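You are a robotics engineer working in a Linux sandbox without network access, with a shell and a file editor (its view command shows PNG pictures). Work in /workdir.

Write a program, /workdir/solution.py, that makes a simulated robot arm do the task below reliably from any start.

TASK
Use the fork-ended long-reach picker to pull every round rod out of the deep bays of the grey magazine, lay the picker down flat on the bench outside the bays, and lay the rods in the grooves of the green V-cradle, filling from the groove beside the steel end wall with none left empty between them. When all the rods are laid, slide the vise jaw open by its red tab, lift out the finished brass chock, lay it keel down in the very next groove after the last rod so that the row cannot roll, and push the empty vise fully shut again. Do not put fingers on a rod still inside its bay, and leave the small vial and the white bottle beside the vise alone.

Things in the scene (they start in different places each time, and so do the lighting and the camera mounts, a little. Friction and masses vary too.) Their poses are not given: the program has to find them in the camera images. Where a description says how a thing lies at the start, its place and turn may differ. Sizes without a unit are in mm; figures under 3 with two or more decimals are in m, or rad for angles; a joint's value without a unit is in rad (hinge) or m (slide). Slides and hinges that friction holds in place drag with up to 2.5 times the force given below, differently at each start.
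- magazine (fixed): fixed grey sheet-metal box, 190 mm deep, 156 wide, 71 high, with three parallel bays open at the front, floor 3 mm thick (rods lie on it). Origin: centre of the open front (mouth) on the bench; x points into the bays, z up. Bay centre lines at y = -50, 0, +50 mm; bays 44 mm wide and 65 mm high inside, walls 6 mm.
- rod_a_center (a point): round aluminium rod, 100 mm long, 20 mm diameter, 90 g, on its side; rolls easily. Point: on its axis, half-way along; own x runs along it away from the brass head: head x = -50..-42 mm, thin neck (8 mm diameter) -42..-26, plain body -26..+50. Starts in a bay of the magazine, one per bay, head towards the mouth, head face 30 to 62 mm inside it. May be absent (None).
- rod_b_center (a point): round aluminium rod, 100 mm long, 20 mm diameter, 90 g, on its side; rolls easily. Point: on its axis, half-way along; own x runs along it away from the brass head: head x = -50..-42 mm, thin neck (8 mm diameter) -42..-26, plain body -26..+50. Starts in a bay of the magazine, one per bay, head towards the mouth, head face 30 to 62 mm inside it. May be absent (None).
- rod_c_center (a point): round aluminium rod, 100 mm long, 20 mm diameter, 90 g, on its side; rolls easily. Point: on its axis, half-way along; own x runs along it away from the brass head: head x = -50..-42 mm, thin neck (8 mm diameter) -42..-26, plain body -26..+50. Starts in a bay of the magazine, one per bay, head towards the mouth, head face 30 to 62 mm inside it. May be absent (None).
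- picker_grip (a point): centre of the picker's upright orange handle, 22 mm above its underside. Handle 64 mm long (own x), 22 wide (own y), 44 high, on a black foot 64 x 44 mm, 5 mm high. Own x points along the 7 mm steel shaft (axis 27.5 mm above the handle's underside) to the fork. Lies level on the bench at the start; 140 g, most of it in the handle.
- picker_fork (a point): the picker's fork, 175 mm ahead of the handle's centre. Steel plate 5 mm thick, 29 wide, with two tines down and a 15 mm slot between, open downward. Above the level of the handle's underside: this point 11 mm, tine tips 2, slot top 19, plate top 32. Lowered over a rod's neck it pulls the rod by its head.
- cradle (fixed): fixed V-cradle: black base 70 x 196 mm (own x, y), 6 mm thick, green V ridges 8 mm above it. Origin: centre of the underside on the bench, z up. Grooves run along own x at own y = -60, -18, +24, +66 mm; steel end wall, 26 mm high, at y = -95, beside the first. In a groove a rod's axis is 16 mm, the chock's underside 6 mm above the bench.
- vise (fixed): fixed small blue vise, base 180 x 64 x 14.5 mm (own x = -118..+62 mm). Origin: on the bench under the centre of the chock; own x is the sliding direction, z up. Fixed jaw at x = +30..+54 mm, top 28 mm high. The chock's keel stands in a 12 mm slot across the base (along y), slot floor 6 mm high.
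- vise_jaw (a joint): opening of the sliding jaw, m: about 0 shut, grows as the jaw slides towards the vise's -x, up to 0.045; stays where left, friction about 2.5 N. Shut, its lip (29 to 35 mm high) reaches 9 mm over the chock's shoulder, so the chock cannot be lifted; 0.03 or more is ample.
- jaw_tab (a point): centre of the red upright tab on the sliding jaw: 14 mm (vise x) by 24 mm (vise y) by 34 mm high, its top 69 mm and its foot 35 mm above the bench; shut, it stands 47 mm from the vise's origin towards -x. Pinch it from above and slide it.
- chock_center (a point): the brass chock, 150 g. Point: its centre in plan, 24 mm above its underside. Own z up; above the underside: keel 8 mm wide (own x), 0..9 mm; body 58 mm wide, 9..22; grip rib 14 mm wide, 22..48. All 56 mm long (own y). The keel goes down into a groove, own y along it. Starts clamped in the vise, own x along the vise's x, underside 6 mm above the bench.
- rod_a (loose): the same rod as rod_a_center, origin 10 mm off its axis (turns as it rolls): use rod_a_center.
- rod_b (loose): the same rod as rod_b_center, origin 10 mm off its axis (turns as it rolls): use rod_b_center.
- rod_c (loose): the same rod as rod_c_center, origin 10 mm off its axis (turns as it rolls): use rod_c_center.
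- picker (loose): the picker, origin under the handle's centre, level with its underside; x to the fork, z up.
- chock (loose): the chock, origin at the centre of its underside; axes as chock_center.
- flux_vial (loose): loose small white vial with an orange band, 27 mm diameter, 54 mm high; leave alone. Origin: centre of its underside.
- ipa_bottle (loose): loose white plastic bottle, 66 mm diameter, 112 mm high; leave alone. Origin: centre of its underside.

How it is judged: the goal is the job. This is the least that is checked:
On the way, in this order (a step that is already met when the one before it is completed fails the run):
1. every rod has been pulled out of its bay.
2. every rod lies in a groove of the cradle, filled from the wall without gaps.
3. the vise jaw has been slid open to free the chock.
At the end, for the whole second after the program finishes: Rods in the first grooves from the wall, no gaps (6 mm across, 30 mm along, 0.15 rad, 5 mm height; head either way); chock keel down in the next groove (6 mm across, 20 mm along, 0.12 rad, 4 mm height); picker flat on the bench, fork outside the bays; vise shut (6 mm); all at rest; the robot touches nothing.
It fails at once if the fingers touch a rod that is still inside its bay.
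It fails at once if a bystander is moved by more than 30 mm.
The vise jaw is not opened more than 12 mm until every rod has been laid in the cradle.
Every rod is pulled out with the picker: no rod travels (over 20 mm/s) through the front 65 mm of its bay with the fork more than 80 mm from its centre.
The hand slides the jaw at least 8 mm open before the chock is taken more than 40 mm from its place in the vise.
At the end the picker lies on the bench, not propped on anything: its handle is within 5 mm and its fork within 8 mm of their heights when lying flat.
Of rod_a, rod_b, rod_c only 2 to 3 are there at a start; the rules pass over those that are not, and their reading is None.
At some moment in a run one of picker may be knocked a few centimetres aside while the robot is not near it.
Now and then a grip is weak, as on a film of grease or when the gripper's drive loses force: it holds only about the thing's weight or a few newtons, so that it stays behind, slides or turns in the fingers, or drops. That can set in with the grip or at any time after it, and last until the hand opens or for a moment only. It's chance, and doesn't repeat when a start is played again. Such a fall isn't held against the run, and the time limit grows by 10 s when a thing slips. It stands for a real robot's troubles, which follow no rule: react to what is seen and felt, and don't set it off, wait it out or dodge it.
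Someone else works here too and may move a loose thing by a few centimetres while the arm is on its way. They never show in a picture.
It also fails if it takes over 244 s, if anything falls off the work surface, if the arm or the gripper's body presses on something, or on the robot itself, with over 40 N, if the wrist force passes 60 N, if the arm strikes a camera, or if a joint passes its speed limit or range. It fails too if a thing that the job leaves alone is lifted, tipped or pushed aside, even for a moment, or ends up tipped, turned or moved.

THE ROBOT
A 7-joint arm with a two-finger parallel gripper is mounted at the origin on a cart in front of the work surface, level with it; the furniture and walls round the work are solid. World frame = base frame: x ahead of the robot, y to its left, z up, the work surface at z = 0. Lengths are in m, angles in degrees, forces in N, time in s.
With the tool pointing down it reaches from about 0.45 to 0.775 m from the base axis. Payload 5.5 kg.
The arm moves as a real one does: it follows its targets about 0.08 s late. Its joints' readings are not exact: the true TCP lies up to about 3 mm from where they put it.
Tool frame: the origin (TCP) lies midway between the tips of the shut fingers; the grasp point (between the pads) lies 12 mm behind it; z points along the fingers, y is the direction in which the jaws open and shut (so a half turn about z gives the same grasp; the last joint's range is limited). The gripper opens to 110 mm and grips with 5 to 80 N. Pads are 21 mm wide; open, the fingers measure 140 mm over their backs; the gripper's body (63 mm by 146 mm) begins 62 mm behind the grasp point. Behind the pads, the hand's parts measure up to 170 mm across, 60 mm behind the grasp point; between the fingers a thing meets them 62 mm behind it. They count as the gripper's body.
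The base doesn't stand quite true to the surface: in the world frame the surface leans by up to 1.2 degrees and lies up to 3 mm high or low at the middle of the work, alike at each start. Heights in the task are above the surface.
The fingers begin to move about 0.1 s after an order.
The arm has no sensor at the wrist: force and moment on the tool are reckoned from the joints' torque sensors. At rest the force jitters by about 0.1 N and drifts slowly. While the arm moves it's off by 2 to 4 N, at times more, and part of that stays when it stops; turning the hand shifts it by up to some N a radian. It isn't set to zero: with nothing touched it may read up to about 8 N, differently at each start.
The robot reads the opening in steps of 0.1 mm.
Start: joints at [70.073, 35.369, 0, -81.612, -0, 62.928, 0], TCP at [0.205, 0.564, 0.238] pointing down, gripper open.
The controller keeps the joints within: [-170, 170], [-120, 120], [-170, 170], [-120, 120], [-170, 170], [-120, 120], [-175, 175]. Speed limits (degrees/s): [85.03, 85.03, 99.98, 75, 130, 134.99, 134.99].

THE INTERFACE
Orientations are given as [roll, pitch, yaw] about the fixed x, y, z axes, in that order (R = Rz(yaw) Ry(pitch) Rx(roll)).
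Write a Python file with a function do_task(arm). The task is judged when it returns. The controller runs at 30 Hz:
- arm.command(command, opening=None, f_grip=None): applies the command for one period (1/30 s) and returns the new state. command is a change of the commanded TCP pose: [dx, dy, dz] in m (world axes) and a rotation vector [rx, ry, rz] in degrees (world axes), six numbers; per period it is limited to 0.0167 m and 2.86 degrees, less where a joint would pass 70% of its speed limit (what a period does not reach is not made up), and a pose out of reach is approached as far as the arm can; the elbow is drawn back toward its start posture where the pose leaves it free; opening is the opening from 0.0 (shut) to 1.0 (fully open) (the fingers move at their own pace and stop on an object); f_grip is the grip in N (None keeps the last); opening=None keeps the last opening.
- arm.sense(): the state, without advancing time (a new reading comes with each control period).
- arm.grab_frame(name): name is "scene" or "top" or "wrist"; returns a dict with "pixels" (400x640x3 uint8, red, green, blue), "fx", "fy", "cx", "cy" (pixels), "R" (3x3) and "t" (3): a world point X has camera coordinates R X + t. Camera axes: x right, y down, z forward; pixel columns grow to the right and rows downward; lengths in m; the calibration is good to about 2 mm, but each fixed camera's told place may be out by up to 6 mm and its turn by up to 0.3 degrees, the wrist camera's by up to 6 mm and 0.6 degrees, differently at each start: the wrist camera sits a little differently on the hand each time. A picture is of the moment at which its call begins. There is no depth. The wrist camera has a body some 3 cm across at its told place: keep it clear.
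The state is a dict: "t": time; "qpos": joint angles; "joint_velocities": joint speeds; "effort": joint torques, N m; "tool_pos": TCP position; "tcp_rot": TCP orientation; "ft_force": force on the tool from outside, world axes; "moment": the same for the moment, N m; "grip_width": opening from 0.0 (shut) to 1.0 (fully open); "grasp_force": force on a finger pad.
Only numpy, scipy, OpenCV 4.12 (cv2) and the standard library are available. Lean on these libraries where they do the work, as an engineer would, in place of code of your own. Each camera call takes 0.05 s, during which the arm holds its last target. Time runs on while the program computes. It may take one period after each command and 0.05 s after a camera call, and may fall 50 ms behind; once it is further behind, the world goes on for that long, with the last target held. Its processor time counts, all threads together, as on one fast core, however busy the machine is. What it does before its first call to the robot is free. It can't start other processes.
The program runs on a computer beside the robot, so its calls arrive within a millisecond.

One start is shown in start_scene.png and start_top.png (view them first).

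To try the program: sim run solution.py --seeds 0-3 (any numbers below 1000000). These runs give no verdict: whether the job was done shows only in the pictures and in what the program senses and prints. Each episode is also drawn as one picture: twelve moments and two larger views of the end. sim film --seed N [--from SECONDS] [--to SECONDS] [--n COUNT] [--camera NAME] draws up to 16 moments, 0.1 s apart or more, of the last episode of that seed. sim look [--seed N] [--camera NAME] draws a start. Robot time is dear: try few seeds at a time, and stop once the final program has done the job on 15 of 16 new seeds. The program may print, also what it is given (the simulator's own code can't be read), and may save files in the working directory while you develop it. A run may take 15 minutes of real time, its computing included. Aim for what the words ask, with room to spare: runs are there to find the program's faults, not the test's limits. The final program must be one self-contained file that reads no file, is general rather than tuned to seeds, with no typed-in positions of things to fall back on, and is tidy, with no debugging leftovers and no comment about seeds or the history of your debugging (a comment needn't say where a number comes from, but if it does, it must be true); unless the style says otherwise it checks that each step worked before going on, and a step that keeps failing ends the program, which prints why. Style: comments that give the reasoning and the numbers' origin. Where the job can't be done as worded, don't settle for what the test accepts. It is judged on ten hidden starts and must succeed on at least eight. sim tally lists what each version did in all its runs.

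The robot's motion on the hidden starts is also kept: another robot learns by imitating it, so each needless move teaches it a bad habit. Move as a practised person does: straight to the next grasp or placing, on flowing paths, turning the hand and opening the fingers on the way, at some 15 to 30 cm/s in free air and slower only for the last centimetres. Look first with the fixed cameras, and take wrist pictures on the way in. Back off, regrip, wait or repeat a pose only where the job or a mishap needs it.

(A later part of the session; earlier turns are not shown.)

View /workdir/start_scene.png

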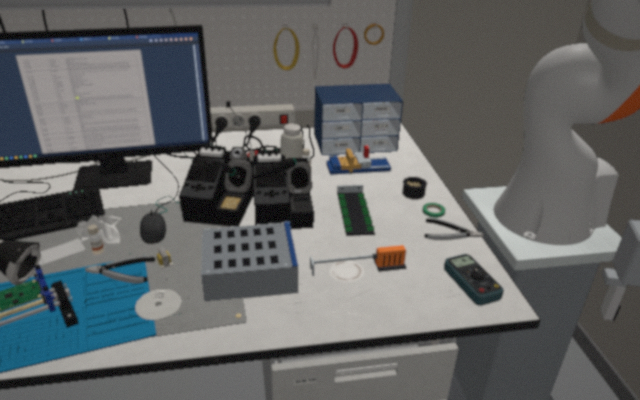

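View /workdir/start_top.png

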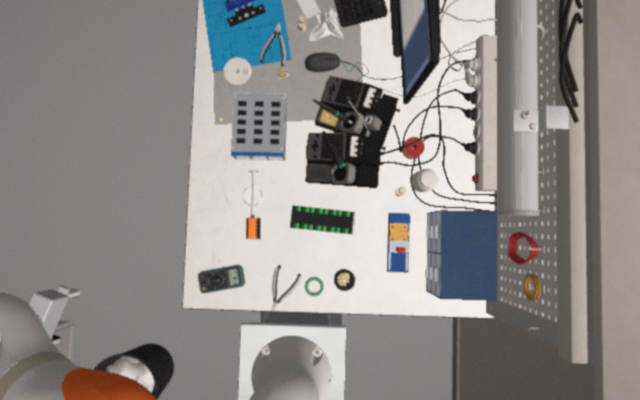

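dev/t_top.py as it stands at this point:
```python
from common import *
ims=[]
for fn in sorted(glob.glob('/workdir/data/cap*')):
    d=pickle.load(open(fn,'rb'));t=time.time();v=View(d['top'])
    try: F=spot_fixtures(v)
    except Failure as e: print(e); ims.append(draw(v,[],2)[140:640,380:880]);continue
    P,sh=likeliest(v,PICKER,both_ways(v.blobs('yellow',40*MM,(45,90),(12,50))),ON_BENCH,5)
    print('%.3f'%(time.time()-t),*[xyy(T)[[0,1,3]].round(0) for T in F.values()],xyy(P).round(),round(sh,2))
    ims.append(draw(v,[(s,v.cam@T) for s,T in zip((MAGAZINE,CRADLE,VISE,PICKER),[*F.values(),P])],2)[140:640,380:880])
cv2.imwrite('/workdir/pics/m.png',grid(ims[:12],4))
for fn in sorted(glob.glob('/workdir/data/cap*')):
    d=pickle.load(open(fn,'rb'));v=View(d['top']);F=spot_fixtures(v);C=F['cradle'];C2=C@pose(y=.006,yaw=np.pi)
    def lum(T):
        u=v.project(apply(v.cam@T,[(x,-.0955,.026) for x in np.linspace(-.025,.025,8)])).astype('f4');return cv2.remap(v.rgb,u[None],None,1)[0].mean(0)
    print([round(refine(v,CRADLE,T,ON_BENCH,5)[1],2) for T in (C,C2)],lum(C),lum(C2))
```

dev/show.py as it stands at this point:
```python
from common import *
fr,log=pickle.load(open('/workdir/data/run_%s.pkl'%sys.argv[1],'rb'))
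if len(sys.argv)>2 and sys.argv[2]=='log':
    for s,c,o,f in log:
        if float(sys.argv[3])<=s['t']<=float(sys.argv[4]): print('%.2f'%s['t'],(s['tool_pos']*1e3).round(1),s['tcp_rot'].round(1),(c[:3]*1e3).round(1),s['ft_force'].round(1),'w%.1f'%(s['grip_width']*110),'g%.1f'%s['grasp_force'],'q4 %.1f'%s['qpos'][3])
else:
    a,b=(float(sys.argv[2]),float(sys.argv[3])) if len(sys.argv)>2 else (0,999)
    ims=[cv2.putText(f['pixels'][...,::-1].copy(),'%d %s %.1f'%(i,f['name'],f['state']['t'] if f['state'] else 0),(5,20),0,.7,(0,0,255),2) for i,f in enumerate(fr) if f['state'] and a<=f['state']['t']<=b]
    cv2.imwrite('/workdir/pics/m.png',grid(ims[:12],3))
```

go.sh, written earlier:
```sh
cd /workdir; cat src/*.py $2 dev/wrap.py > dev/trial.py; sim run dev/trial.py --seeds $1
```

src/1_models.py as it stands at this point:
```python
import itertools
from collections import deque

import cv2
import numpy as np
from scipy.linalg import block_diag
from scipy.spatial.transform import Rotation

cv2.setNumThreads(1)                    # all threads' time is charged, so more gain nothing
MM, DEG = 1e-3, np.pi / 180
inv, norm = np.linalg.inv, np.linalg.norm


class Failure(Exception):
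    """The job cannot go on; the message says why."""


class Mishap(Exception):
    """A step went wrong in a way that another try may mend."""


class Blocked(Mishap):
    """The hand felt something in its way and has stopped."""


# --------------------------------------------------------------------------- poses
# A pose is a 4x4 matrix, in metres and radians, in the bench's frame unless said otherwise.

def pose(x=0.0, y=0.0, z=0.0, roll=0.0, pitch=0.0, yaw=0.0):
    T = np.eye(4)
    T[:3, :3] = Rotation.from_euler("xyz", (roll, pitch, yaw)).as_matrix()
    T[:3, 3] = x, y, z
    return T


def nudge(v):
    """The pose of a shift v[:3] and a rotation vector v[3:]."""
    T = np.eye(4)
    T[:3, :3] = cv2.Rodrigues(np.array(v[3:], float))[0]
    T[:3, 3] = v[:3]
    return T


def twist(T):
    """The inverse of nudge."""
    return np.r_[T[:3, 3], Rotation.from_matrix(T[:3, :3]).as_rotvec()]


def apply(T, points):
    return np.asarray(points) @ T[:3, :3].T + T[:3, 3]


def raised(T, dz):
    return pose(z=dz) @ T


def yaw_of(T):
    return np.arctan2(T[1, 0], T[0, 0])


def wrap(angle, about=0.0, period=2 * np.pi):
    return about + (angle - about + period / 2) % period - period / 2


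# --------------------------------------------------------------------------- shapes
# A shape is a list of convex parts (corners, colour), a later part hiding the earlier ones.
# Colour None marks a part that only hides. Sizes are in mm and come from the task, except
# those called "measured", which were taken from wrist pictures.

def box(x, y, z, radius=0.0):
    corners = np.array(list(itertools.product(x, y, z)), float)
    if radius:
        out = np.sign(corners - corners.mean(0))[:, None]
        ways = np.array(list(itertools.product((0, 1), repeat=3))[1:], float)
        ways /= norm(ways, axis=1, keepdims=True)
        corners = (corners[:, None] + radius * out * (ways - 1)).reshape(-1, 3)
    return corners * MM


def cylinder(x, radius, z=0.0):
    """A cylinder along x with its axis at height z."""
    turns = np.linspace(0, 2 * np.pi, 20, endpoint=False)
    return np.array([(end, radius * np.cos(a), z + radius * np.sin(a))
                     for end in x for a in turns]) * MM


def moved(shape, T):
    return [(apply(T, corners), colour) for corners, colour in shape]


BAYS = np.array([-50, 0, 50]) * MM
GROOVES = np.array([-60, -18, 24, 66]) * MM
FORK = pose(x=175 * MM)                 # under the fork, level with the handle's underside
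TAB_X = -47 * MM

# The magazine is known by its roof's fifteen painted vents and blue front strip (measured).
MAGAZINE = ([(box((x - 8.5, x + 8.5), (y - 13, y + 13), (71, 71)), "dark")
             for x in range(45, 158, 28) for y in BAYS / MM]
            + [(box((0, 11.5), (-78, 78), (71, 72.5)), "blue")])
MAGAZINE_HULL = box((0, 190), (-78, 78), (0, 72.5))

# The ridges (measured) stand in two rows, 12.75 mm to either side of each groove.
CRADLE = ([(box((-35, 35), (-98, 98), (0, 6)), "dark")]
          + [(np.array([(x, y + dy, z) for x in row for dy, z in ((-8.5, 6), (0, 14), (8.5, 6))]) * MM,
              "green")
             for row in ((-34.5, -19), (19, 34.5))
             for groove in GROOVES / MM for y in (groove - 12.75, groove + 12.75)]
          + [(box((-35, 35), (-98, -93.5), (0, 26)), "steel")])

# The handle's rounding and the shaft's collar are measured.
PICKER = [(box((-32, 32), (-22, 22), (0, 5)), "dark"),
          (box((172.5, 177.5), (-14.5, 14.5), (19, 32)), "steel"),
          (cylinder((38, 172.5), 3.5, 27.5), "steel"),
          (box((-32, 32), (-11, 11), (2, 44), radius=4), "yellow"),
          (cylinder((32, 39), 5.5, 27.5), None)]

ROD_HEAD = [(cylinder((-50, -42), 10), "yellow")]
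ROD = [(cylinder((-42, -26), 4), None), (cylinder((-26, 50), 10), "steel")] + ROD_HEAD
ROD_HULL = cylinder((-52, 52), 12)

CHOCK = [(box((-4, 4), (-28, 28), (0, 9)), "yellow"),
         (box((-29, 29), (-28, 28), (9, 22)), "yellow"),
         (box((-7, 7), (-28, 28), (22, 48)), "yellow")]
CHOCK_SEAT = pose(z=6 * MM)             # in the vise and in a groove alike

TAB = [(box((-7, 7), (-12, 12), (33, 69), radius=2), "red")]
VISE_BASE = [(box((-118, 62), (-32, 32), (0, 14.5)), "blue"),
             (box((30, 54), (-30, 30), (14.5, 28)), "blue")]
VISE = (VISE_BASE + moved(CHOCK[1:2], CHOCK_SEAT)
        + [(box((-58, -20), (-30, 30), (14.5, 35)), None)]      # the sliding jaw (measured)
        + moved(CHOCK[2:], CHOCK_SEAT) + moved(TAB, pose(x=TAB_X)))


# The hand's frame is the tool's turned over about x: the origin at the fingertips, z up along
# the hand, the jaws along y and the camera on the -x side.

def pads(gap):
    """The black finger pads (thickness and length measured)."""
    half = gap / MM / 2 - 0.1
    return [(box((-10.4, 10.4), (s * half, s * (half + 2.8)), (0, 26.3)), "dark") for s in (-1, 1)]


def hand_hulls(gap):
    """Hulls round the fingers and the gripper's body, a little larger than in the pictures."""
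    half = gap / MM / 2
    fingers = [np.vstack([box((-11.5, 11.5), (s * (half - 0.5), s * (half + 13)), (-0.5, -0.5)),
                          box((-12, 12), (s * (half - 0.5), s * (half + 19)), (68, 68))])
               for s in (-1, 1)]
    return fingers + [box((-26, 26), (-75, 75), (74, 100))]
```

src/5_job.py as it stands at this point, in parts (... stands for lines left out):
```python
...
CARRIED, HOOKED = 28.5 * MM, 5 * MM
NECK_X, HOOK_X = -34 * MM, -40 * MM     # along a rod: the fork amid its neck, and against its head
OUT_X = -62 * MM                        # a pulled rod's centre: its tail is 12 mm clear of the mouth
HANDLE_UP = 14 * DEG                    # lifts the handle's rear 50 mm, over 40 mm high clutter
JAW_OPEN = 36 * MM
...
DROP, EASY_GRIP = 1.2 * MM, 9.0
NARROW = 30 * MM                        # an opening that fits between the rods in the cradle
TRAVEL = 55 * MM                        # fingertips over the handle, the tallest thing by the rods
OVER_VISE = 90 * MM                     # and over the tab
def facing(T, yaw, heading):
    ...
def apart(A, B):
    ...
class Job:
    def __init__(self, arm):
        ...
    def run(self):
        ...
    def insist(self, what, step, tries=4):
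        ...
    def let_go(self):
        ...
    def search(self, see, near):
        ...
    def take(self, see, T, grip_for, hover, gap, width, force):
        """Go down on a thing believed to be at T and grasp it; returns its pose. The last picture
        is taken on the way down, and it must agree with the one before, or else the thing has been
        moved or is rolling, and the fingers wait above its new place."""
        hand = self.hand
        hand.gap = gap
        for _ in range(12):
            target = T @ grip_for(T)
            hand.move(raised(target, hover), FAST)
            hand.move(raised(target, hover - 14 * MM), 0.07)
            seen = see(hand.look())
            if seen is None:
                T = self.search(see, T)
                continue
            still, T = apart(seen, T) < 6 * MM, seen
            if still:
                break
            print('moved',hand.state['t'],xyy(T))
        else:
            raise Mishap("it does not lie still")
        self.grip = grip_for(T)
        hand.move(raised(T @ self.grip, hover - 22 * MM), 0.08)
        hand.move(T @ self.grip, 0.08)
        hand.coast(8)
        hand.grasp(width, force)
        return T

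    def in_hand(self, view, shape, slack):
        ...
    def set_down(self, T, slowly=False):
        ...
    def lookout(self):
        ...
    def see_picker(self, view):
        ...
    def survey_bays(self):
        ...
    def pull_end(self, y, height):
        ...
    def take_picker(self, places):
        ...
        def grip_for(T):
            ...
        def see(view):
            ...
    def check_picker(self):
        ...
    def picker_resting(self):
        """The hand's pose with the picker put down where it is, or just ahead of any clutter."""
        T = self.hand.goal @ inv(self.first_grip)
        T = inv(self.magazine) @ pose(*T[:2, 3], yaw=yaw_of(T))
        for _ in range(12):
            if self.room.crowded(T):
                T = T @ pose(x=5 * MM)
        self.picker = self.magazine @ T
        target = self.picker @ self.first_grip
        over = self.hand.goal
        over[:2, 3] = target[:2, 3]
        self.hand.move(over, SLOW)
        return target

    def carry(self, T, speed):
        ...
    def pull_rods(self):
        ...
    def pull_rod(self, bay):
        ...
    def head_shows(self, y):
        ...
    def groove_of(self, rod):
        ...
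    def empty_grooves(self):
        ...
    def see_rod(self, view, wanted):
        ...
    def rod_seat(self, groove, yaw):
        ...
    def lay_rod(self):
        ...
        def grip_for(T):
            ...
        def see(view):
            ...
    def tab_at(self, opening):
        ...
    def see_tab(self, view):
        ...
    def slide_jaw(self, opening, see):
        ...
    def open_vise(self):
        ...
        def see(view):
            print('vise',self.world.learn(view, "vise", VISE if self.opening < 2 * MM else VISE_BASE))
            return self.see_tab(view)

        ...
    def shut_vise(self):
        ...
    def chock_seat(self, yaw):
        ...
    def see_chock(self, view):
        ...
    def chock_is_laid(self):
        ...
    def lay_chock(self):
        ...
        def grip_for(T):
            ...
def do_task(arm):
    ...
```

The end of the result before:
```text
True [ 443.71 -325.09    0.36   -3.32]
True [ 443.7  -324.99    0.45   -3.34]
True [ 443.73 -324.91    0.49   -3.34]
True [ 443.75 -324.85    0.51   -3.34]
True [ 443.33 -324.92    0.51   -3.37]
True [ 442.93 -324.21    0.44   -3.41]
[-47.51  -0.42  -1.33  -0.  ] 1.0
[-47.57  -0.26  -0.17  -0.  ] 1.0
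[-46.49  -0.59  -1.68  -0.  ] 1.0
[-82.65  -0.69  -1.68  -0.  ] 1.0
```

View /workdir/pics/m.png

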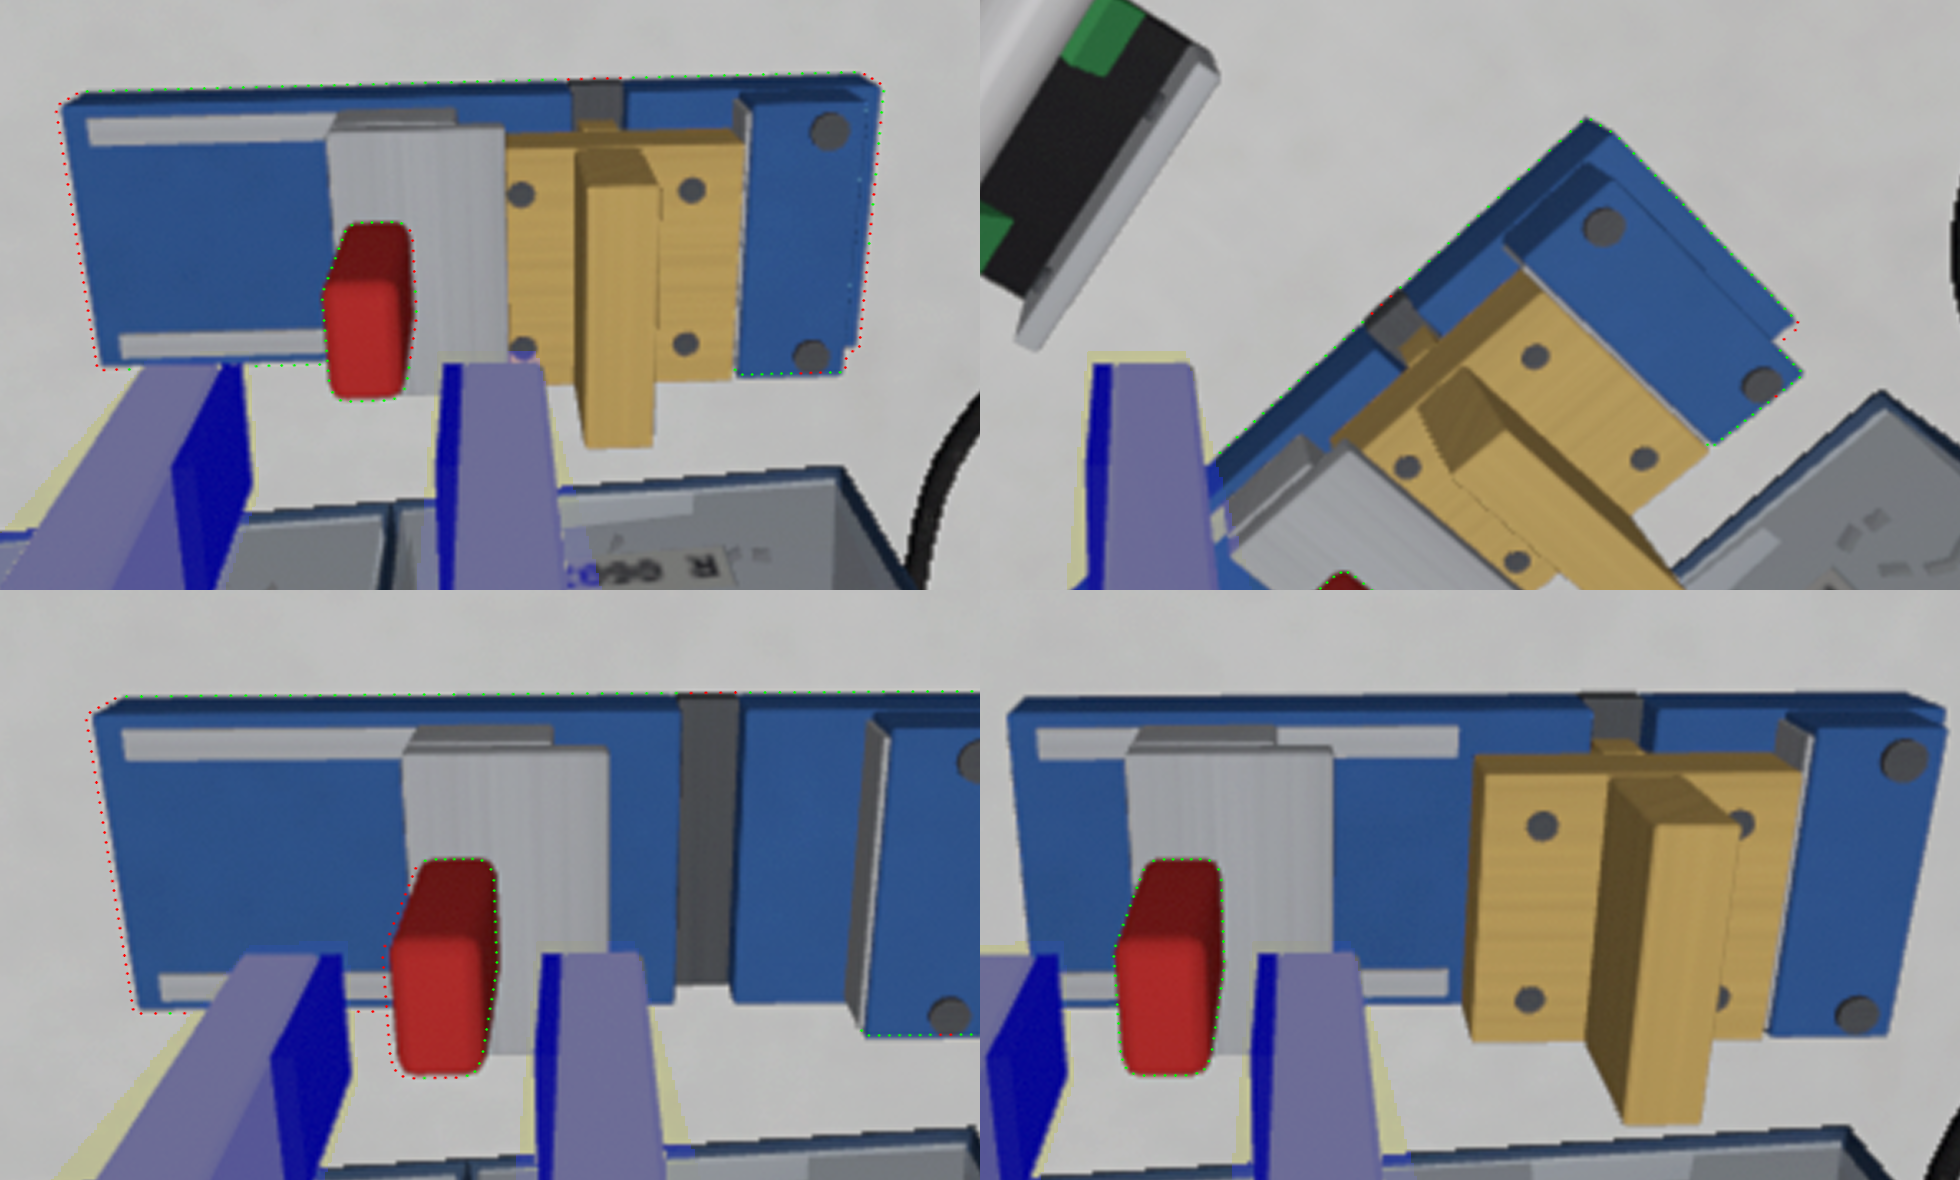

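```bash
cd /workdir; python3 - <<'E'
p='src/1_models.py';s=open(p).read()
a=s.index('TAB = ');b=s.index("# The hand's frame")
s=s[:a]+'''TAB = [(box((-7, 7), (-12, 12), (35, 69), radius=3), "red")]
# The chock's place along the slot varies and the jaw moves, so here they only hide the base.
VISE = [(box((-118, 62), (-32, 32), (0, 14.5)), "blue"),
        (box((30, 54), (-30, 30), (14.5, 28)), "blue"),
        (box((-57, 29), (-32, 32), (14.5, 35)), None),
        (box((-56, 7), (-32, 32), (35, 60)), None)]


'''+s[b:]
open(p,'w').write(s)
p='src/5_job.py';s=open(p).read()
s=s.replace('VISE if self.opening < 2 * MM else VISE_BASE','VISE')
a=s.index('        for _ in range(12):\n            target = T @ grip_for');b=s.index("            print('moved'")
s=s[:a]+'''        shift, allowed = np.inf, 12 * MM
        for _ in range(15):
            target = T @ grip_for(T)
            if shift > 20 * MM:
                hand.move(raised(target, hover), FAST)
            hand.move(raised(target, hover - 14 * MM), 0.07)
            if shift < np.inf:
                hand.coast(6)
            seen = see(hand.look())
            if seen is None:
                seen = self.search(see, T)
                T, shift, allowed = seen, 1.0, 2.5 * MM
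                continue
            T, shift = seen, apart(seen, T)
            if shift < allowed:
                break
            allowed = 2.5 * MM
'''+s[b:]
open(p,'w').write(s)
E
python3 dev/t_top.py | head -16; sh dev/go.sh 1-4 > /tmp/o; grep -v "in hand\|head \|^    vise" /tmp/o;  grep "in hand" /tmp/o | awk '{print $NF}' | sort | head -5
```

```text
0.103 [625. 111.  -8.] [424. -99.   4.] [ 469. -269.    2.] [440.  63.  -0.  -2.] 0.95
0.112 [626. 235.  -7.] [458. -57.   2.] [ 470. -279.    4.] [432. 187.  -0.  28.] 0.92
0.101 [668. 146.  -7.] [456. -59.  -3.] [ 416. -267.   -5.] [418. 158.  -0. -12.] 0.98
0.104 [671. 150.  -6.] [442. -37.   1.] [ 474. -228.   -4.] [443. 130.  -0.  -7.] 0.94
0.098 [665. 109.   0.] [436. -58.  -5.] [ 435. -246.    9.] [407. 128.  -0.   0.] 0.98
0.095 [655. 203.  -8.] [428. -80.   1.] [ 350. -294. -180.] [430. 177.  -0.   9.] 0.98
0.100 [672.  94.  -5.] [443. -59.  -1.] [ 425. -237.    1.] [450. 151.  -0.   4.] 0.94
0.097 [627. 149.  -5.] [495. -65.   4.] [ 439. -239.    4.] [421. 219.  -0.  -6.] 0.93
0.099 [646. 155.  -8.] [470. -91.  -2.] [ 440. -287.   -3.] [429.  59.  -0.  11.] 0.95
0.101 [612. 196.  -8.] [ 452. -121.   -0.] [ 445. -287.    2.] [416. 116.  -0.  10.] 0.93
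0.104 [618. 104.  -3.] [441. -48.  -0.] [ 399. -248.  179.] [410. 115.  -0.  13.] 0.95
0.091 [667. 188.  -8.] [487. -59.   4.] [ 472. -294.    7.] [431. 184.  -0.   4.] 0.98
0.100 [623. 168.  -2.] [ 430. -115.    5.] [ 385. -288.  173.] [411.  81.  -0. -11.] 0.98
0.096 [634. 201.  -8.] [424. -82.   4.] [ 481. -313.    8.] [427.  82.  -0.   6.] 0.92
0.116 [608. 191.  -3.] [466. -22.  -6.] [ 467. -300.    4.] [407. 138.  -0.   4.] 0.95
0.095 [637. 121.  -5.] [ 403. -109.    2.] [ 377. -272.   -6.] [391. 137.  -0.  -4.] 0.93
seed 1: ran (62.33 s, 0.25 s of it while the program computed)
  peaks (forces smoothed over 0.04 s; joint_speed as a share of its limit): {'wrist_N': 15.62, 'joint_speed': 0.59}
  printed:
    bays {0: array([103.2 , -45.98]), 1: array([112.32,  -2.42])}
    10.6 s, pulling out the rods: the picker has slipped in the fingers
    touched 13.4333 [ 0.01 -0.02  2.05]
    bays {0: array([  0.58, -45.75]), 1: array([113.32,  -2.17])}
    22.3 s, pulling out the rods: the rod has not come out
    touched 25.1667 [ 0.01 -0.03  1.95]
    bays {0: array([  1.15, -45.72]), 1: array([113.5 ,  -2.91])}
    34.0 s, pulling out the rods: the rod has not come out
    bays {0: array([  1.12, -45.28]), 1: array([113.18,  -2.57])}
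    45.6 s, pulling out the rods: the rod has not come out
    bays {0: array([  1.28, -44.4 ]), 1: array([114.05,  -3.35])}
    57.2 s, pulling out the rods: the rod has not come out
    Stopped: pulling out the rods: the rod has not come out (5 tries)
    /workdir/data/run_946388.pkl t=60.9
seed 2: ran (45.33 s, 0.16 s of it while the program computed)
  peaks (forces smoothed over 0.04 s; joint_speed as a share of its limit): {'wrist_N': 9.14, 'joint_speed': 0.6}; upsets: ['picker was moved 19 mm at 1.8 s', 'picker knocked at 41.0 s']
  printed:
    bays {1: array([88.6 ,  2.63]), 2: array([94.29, 52.26])}
      rods 17.4 0 {1} [-59.3   1.3  10.1  -0.2] [-62.   52.3  10.   -0. ]
      rods 21.7 0 {1} [ -4.8 -59.8  15.7   0.1] [-62.2  52.2  10.    0. ]
      rods 23.2 1 {0} [ -4.8 -59.8  15.7   0.1] [-60.5  52.8   9.6  -0.1]
      rods 27.5 1 set() [ -8.7 -59.8  14.8  -0.2] [ -3.8 -17.8  15.7   0. ]
      tab 1.2738995759826037 0.40479329073211945 1.0
      tab 36.40911909020387 0.6008491995953547 1.0
      chock [ 1.65  3.89  0.76  0.15  0.08 -0.6 ]
    33.8 s, laying the chock: it slipped out of the fingers
      chock [-0.25 -2.1   0.29  0.    0.49 -0.11]
      chock [-0.46 -0.2  -0.11  0.19  0.74 -0.51]
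      tab 36.5231324592498 0.8369161701030636 1.0
      tab 0.032385566951939615 0.46297284558299845 1.0
    Done.
    [1.01 4.8  2.21] [-0.06  0.26  0.3 ] -0.6940662655051167 [0.48 0.5 ] [ 0.01 -0.07  0.23  0.15  0.13 -0.06  0.08]
    /workdir/data/run_957766.pkl t=43.9
seed 3: ran (52.13 s, 0.23 s of it while the program computed)
  peaks (forces smoothed over 0.04 s; joint_speed as a share of its limit): {'wrist_N': 10.35, 'joint_speed': 0.58}; upsets: ['picker was moved 25 mm at 1.5 s', 'picker knocked at 33.8 s']
  printed:
    bays {0: array([ 82.88, -51.83]), 1: array([103.77,  -3.16]), 2: array([93.03, 51.23])}
      rods 22.0 0 {1} [-60.1 -46.    9.1   4.4] [-62.   -3.2  10.    0. ] [-60.8  51.4   9.2  -0.2]
      rods 25.9 0 {1, 2} [   3.3  -60.1   15.3 -179.9] [-62.5  -3.2  10.    0. ] [-61.3  51.4   9.2  -0.2]
      rods 27.0 1 {0, 2} [   3.3  -60.1   15.3 -179.9] [-61.9  -3.1   8.9  -0. ] [-61.3  51.4   9.2  -0.2]
      rods 31.2 1 {0, 2} [   3.6  -60.4   15.3 -179.8] [   3.1  -18.    15.  -179.9] [-61.1  51.6   9.3  -0.2]
      rods 32.6 2 {0, 1} [   3.6  -60.4   15.3 -179.8] [   3.1  -18.    15.  -179.9] [-59.8  50.9   9.6  -0.1]
      rods 37.0 2 {1} [  3.9 -60.5  13.9 179.9] [   3.4  -18.5   15.  -179.8] [   0.7   23.9   14.7 -179.4]
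      tab 1.9582549891992567 0.4843104450287239 1.0
      tab 36.42482221320285 0.4186563260861753 1.0
      chock [ 0.89  3.22  0.76  0.2   0.01 -0.36]
      chock [-0.01  0.45 -1.14  0.02  0.07 -0.29]
      tab 36.47269054452222 0.5178444353302059 1.0
      tab 0.12861957324054873 0.3915606064005539 1.0
    Done.
    [ 1.53  0.64 -2.05] [-0.25 -0.28 -0.11] 0.0835814503928271 [0.63 0.47] [-0.04 -0.1   0.12  0.12  0.11 -0.08  0.07]
    /workdir/data/run_947402.pkl t=50.7
seed 4: ran (4.35 s, 0.18 s of it while the program computed)
  peaks (forces smoothed over 0.04 s; joint_speed as a share of its limit): {'wrist_N': 5.31, 'joint_speed': 0.43}
  printed:
    bays {0: array([ 99.38, -50.05]), 1: array([108.43,   0.73]), 2: array([93.22, 52.22])}
    Stopped: a thing lies out of the arm's reach
    /workdir/data/run_952352.pkl t=2.8
seed 1 drawn, picture: /workdir/pics/film_28_1.png
seed 2 drawn, picture: /workdir/pics/film_28_2.png
seed 3 drawn, picture: /workdir/pics/film_28_3.png
seed 4 drawn, picture: /workdir/pics/film_28_4.png
4 run
0.82
0.83
0.83
0.83
0.83
```

View /workdir/pics/film_28_3.png

```bash
cd /workdir; head -32 /tmp/o; python3 dev/show.py 946388 7 24; python3 dev/show.py 946388 log 7 13.6 | awk 'NR%4==0 || $0 !~ /g20.0/' | head -90
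```

View /workdir/pics/m.png

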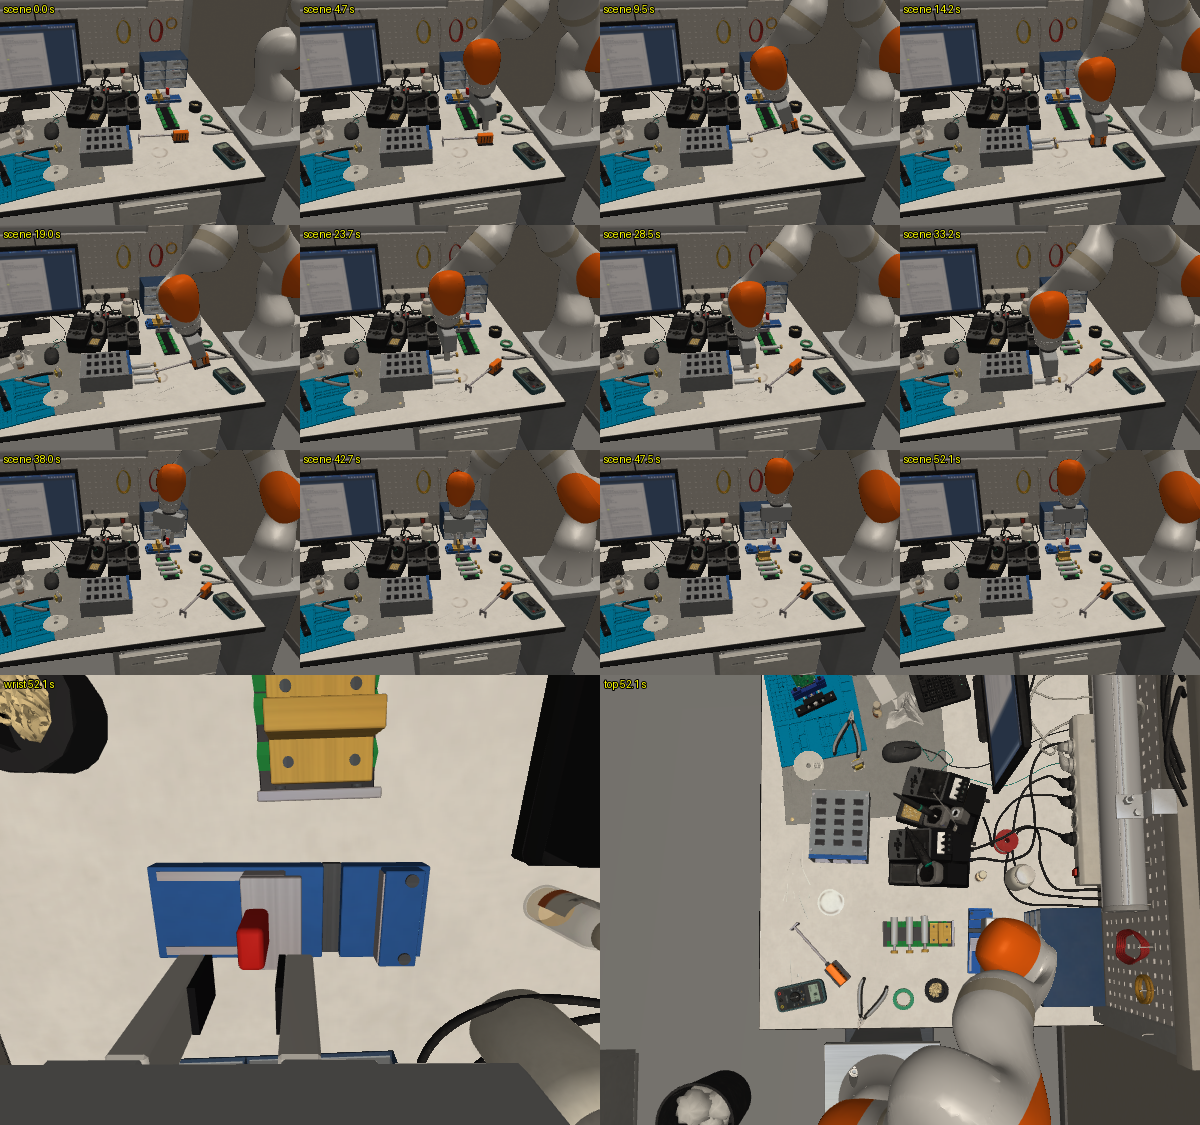

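```text
seed 1: ran (62.33 s, 0.25 s of it while the program computed)
  peaks (forces smoothed over 0.04 s; joint_speed as a share of its limit): {'wrist_N': 15.62, 'joint_speed': 0.59}
  printed:
    bays {0: array([103.2 , -45.98]), 1: array([112.32,  -2.42])}
      in hand 6.2 [-0.68  0.13 -0.24 -0.21 -0.19 -0.02] 0.87
      in hand 6.8 [-0.68  0.15 -0.31 -0.21 -0.3  -0.05] 0.88
      in hand 7.8 [-0.73  0.13 -0.29 -0.21 -0.07  0.03] 0.86
      in hand 10.6 [ 1.25  0.13 -0.78 -0.22 -4.04 -0.07] 0.85
    10.6 s, pulling out the rods: the picker has slipped in the fingers
    touched 13.4333 [ 0.01 -0.02  2.05]
    bays {0: array([  0.58, -45.75]), 1: array([113.32,  -2.17])}
      in hand 19.3 [ 1.37 -0.04  2.21 -0.23 -2.98 -0.03] 0.86
      in hand 19.8 [ 1.71  0.17 -0.81 -0.21 -4.85 -0.09] 0.85
      in hand 20.1 [ 1.33  0.01  2.06 -0.22 -3.11 -0.07] 0.84
      in hand 22.3 [ 1.5  -0.07  2.37 -0.25 -3.   -0.05] 0.84
    head 0.0045205355
    22.3 s, pulling out the rods: the rod has not come out
    touched 25.1667 [ 0.01 -0.03  1.95]
    bays {0: array([  1.15, -45.72]), 1: array([113.5 ,  -2.91])}
      in hand 31.0 [ 1.2  -0.04  2.13 -0.26 -2.98  0.01] 0.87
      in hand 31.5 [ 1.28  0.12  1.49 -0.21 -4.27 -0.36] 0.85
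      in hand 31.8 [ 1.17  0.07  1.79 -0.25 -3.44 -0.14] 0.83
      in hand 34.0 [ 1.34  0.    2.07 -0.26 -3.32 -0.11] 0.83
    head -0.0030802488
    34.0 s, pulling out the rods: the rod has not come out
    bays {0: array([  1.12, -45.28]), 1: array([113.18,  -2.57])}
      in hand 42.6 [ 1.27 -0.06  2.2  -0.24 -2.95  0.04] 0.86
      in hand 43.1 [ 1.4   0.1   1.61 -0.19 -4.18 -0.31] 0.85
      in hand 43.4 [ 1.22  0.07  1.84 -0.23 -3.41 -0.1 ] 0.84
      in hand 45.6 [ 1.4  -0.02  2.15 -0.24 -3.35 -0.09] 0.83
    head -0.0048868656
    45.6 s, pulling out the rods: the rod has not come out
7.10 [435.4  76.9  43.9] [ 179.7  -12.9 -178.7] [ 3.4 -0.1 -0.1] [-5.2 -3.5 -1.2] w21.9 g20.0 q4 -103.8
7.23 [449.6  75.9  43.6] [ 179.7  -12.9 -178.5] [ 5.   0.1 -0.1] [-2.6 -1.7 -1.6] w21.9 g20.0 q4 -101.4
7.37 [469.1  76.4  43.3] [ 179.7  -12.9 -178.5] [ 5.   0.1 -0.1] [-1.7 -2.9  0.1] w21.9 g20.0 q4 -97.8
7.50 [489.1  76.8  43. ] [ 179.7  -12.9 -178.5] [ 5.   0.1 -0.1] [-2.7 -1.  -1.1] w21.9 g20.0 q4 -94.1
7.63 [509.   77.3  42.7] [ 179.7  -12.9 -178.5] [ 4.4  0.1 -0.1] [ 1.1 -2.9 -1.5] w21.9 g20.0 q4 -90.3
7.77 [525.1  77.6  42.5] [ 179.7  -12.8 -178.5] [ 1.6  0.  -0. ] [-0.1 -1.4  0.3] w21.9 g20.0 q4 -87.1
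7.95 [531.   77.7  42.1] [ 179.7  -12.8 -178.5] [-0.  -0.  -0.7] [-0.9 -3.5 -0.6] w21.9 g20.0 q4 -85.9
8.08 [531.4  77.7  38.8] [ 179.7  -12.8 -178.5] [-0.   0.  -1.8] [-2.2 -1.3  0.2] w21.9 g20.0 q4 -85.7
8.22 [531.3  77.7  31.7] [ 179.7  -12.8 -178.5] [-0.  0. -2.] [-2.2 -1.1 -1.1] w21.9 g20.0 q4 -85.6
8.35 [531.1  77.7  24.2] [ 179.7  -12.8 -178.5] [-0.   0.  -1.3] [-4.1 -3.1  0.3] w21.9 g20.0 q4 -85.5
8.48 [530.4  77.7  20.1] [ 179.7  -12.9 -178.5] [-1.2 -0.   0.3] [-0.9 -1.3  0.5] w21.9 g20.0 q4 -85.5
8.62 [524.3  77.6  21.7] [ 179.7  -13.8 -178.5] [-3.3 -0.1  1.3] [-1.2 -0.7 -0.6] w21.9 g20.0 q4 -86.0
8.75 [511.1  77.3  26.9] [ 179.7  -15.5 -178.5] [-3.7 -0.1  1.5] [-1.2 -0.4  0.7] w21.9 g20.0 q4 -87.0
8.88 [496.3  76.9  32.8] [ 179.7  -17.5 -178.5] [-3.7 -0.1  1.5] [-1.  -2.2  0.5] w21.9 g20.0 q4 -88.1
9.02 [481.4  76.5  38.6] [ 179.7  -19.4 -178.5] [-3.7 -0.1  1.5] [-0.8 -4.5 -0.2] w21.9 g20.0 q4 -89.3
9.15 [466.6  76.2  44.5] [ 179.7  -21.4 -178.5] [-3.7 -0.1  1.5] [ 0.3 -3.1  2.1] w21.9 g20.0 q4 -90.5
9.28 [451.6  75.8  50.4] [ 179.7  -23.4 -178.5] [-3.7 -0.1  1.5] [-1.9  0.2  0. ] w21.9 g20.0 q4 -91.6
9.42 [437.   75.4  56. ] [ 179.7  -25.3 -178.5] [-3.3 -0.1  1. ] [-1.4 -2.2 -2.2] w21.9 g20.0 q4 -92.8
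9.55 [424.   75.1  59.6] [ 179.7  -26.5 -178.5] [-3.1 -0.1  0.2] [-0.3 -0.6 -0.9] w21.9 g20.0 q4 -94.3
9.68 [411.2  74.8  60.6] [ 179.7  -26.8 -178.4] [-3.3 -0.1  0. ] [ 0.2 -1.6 -1.2] w21.9 g20.0 q4 -96.4
9.82 [397.9  74.5  60.8] [ 179.7  -26.8 -178.4] [-3.3 -0.1  0. ] [-1.9 -1.4 -1.4] w21.9 g20.0 q4 -98.9
9.95 [384.6  74.2  61. ] [ 179.7  -26.9 -178.4] [-3.  -0.1  0. ] [-1.  -3.  -2.9] w21.9 g20.0 q4 -101.3
10.08 [373.5  74.   61.2] [ 179.7  -26.9 -178.4] [-1.2 -0.   0. ] [-0.9 -2.3 -0.8] w21.9 g20.0 q4 -103.2
10.22 [369.4  73.9  61.4] [ 179.7  -26.9 -178.4] [0.3 0.  0.3] [ 0.2 -2.6 -2.2] w21.9 g20.0 q4 -104.0
10.35 [370.5  74.   63. ] [ 179.7  -26.9 -178.4] [0.6 0.  1.3] [-1.  -2.8 -1.7] w21.9 g20.0 q4 -103.8
10.48 [372.4  74.   68.8] [ 179.7  -26.9 -178.4] [ 0.1 -0.   2.4] [ 0.  -0.1  0. ] w21.9 g20.0 q4 -103.5
10.67 [373.2  74.   79.5] [ 179.7  -26.8 -178.4] [-0.   0.  -4.7] [-1.5 -2.   3.4] w21.9 g20.0 q4 -103.6
10.80 [373.5  74.   75.8] [ 179.7  -26.9 -178.4] [ 0.8  0.  -0. ] [-1.1 -2.7 -1.1] w21.9 g20.0 q4 -103.4
10.93 [377.3  74.1  75.5] [ 179.7  -26.9 -178.4] [ 1.6  0.  -0. ] [-1.8 -2.1 -2.8] w21.9 g20.0 q4 -102.8
11.07 [383.6  74.2  75.4] [ 179.7  -26.9 -178.4] [ 1.7  0.  -0. ] [-0.9 -1.3 -2.1] w21.9 g20.0 q4 -101.6
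11.20 [390.3  74.4  75.3] [ 179.7  -26.9 -178.4] [ 1.7  0.  -0. ] [-2.6 -3.  -0.9] w21.9 g20.0 q4 -100.5
11.33 [396.9  74.5  75.2] [ 179.7  -26.9 -178.4] [ 1.7  0.  -0. ] [-1.2 -1.5 -0.7] w21.9 g20.0 q4 -99.2
11.47 [403.6  74.7  75.2] [ 179.7  -26.9 -178.4] [ 1.7  0.  -0. ] [-0.5 -2.6 -1. ] w21.9 g20.0 q4 -98.0
11.60 [410.3  74.8  75.1] [ 179.7  -26.9 -178.4] [ 1.7  0.  -0. ] [-2.1 -1.1 -2.6] w21.9 g20.0 q4 -96.8
11.73 [416.9  75.   75. ] [ 179.7  -26.9 -178.4] [ 1.7  0.  -0. ] [-0.9 -1.6 -3.6] w21.9 g20.0 q4 -95.5
11.87 [423.5  75.1  74.8] [ 179.7  -26.8 -178.4] [ 1.3  0.  -0.2] [-1.7 -3.7 -1.9] w21.9 g20.0 q4 -94.3
12.00 [428.4  75.2  73.5] [ 179.7  -26.5 -178.4] [ 0.3  0.  -1.1] [-0.4 -2.6 -1.6] w21.9 g20.0 q4 -93.7
12.13 [429.7  75.3  68.9] [ 179.7  -25.2 -178.5] [-0.   0.  -1.7] [-1.  -2.  -1.3] w21.9 g20.0 q4 -94.5
12.27 [429.6  75.3  62.5] [ 179.7  -23.4 -178.5] [-0.   0.  -1.7] [-2.  -1.7 -0.6] w21.9 g20.0 q4 -96.0
12.40 [429.5  75.3  55.8] [ 179.7  -21.6 -178.5] [-0.   0.  -1.7] [-1.7 -2.1 -1. ] w21.9 g20.0 q4 -97.5
12.53 [429.4  75.4  49.1] [ 179.7  -19.7 -178.5] [-0.   0.  -1.7] [-1.8 -1.1 -0.4] w21.9 g20.0 q4 -99.0
12.67 [429.3  75.4  42.5] [ 179.7  -17.9 -178.5] [-0.   0.  -1.7] [-2.3 -0.4  1. ] w21.9 g20.0 q4 -100.6
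12.80 [429.2  75.5  35.8] [ 179.7  -16.  -178.5] [-0.   0.  -1.7] [-2.6 -1.5 -2.6] w21.9 g20.0 q4 -102.1
12.87 [429.2  75.5  32.5] [ 179.7  -15.1 -178.5] [-0.   0.  -1.6] [-1.9 -0.4 -1.7] w21.9 g9.0 q4 -102.8
12.90 [429.1  75.5  30.9] [ 179.7  -14.7 -178.5] [-0.   0.  -1.5] [-0.3 -0.9 -2.7] w21.9 g9.0 q4 -103.2
12.93 [429.1  75.5  29.3] [ 179.7  -14.3 -178.5] [-0.   0.  -1.4] [-1.7 -0.9 -1.6] w21.9 g9.0 q4 -103.5
12.97 [429.   75.5  27.8] [ 179.7  -13.9 -178.5] [-0.   0.  -1.2] [-2.  -1.6 -1.5] w21.9 g9.0 q4 -103.8
13.00 [429.   75.5  26.5] [ 179.7  -13.6 -178.5] [-0.   0.  -1.1] [-2.1 -4.5 -0.8] w21.9 g9.0 q4 -104.1
13.03 [429.   75.6  25.2] [ 179.7  -13.3 -178.5] [-0.   0.  -1.1] [-2.4 -3.  -0. ] w21.9 g9.0 q4 -104.3
13.07 [428.9  75.6  24.1] [ 179.7  -13.1 -178.5] [-0.  0. -1.] [-2.4 -1.3 -1.1] w21.9 g9.0 q4 -104.4
13.10 [428.9  75.6  23. ] [ 179.7  -13.  -178.5] [-0.  0. -1.] [-3.1 -1.2 -1.7] w21.9 g9.0 q4 -104.5
13.13 [429.   75.6  22. ] [ 179.7  -12.9 -178.5] [-0.   0.  -0.9] [-2.3 -2.6 -0.7] w21.9 g9.0 q4 -104.5
13.17 [429.   75.6  21. ] [ 179.7  -12.9 -178.5] [-0.   0.  -0.9] [-3.1 -2.8 -1.1] w21.9 g9.0 q4 -104.6
13.20 [428.9  75.6  20. ] [ 179.7  -12.9 -178.5] [-0.   0.  -0.8] [-4.1 -1.9 -0.8] w21.9 g9.0 q4 -104.6
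13.23 [428.9  75.6  19.1] [ 179.7  -12.9 -178.5] [-0.   0.  -0.6] [-3.  -1.2 -0.7] w21.9 g9.0 q4 -104.5
13.27 [428.9  75.6  18.4] [ 179.7  -12.9 -178.5] [-0.   0.  -0.5] [-1.7 -0.8 -0.2] w21.9 g9.0 q4 -104.5
13.30 [428.9  75.7  17.7] [ 179.7  -12.9 -178.5] [-0.   0.  -0.3] [-1.9 -0.5  0.6] w21.9 g9.0 q4 -104.5
13.33 [429.   75.7  17.4] [ 179.7  -12.9 -178.5] [-0.   0.  -0.2] [-1.4 -1.5 18.8] w21.9 g9.0 q4 -104.5
13.37 [429.   75.7  17.2] [ 179.7  -12.9 -178.5] [ 0.  -0.   0.8] [-1.5 -2.  18.7] w21.9 g9.0 q4 -104.5
13.40 [429.   75.7  17.3] [ 179.7  -12.9 -178.5] [0. 0. 0.] [-2.3 -2.3 10.2] w21.9 g9.0 q4 -104.5
13.43 [429.   75.7  17.4] [ 179.7  -12.9 -178.5] [0. 0. 0.] [-2.2 -1.5  4.5] w21.9 g9.0 q4 -104.5
13.47 [429.   75.7  17.4] [ 179.7  -12.9 -178.5] [ 0.  0. -0.] [-1.8 -1.3  3.3] w21.9 g9.0 q4 -104.5
13.50 [428.9  75.7  17.4] [ 179.7  -12.9 -178.5] [ 0.  0. -0.] [-1.8 -1.1  2.9] w21.9 g9.0 q4 -104.5
13.53 [429.   75.7  17.4] [ 179.7  -12.9 -178.5] [ 0.  0. -0.] [-1.7 -1.1  2.9] w21.9 g9.0 q4 -104.5
13.57 [429.   75.7  17.4] [ 179.7  -12.9 -178.5] [-0.  0. -0.] [-1.  -0.9  1.3] w26.6 g0.0 q4 -104.5
13.60 [429.   75.7  17.4] [ 179.7  -12.9 -178.5] [-0.  0. -0.] [-1.  -1.   1.2] w31.3 g0.0 q4 -104.5
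```

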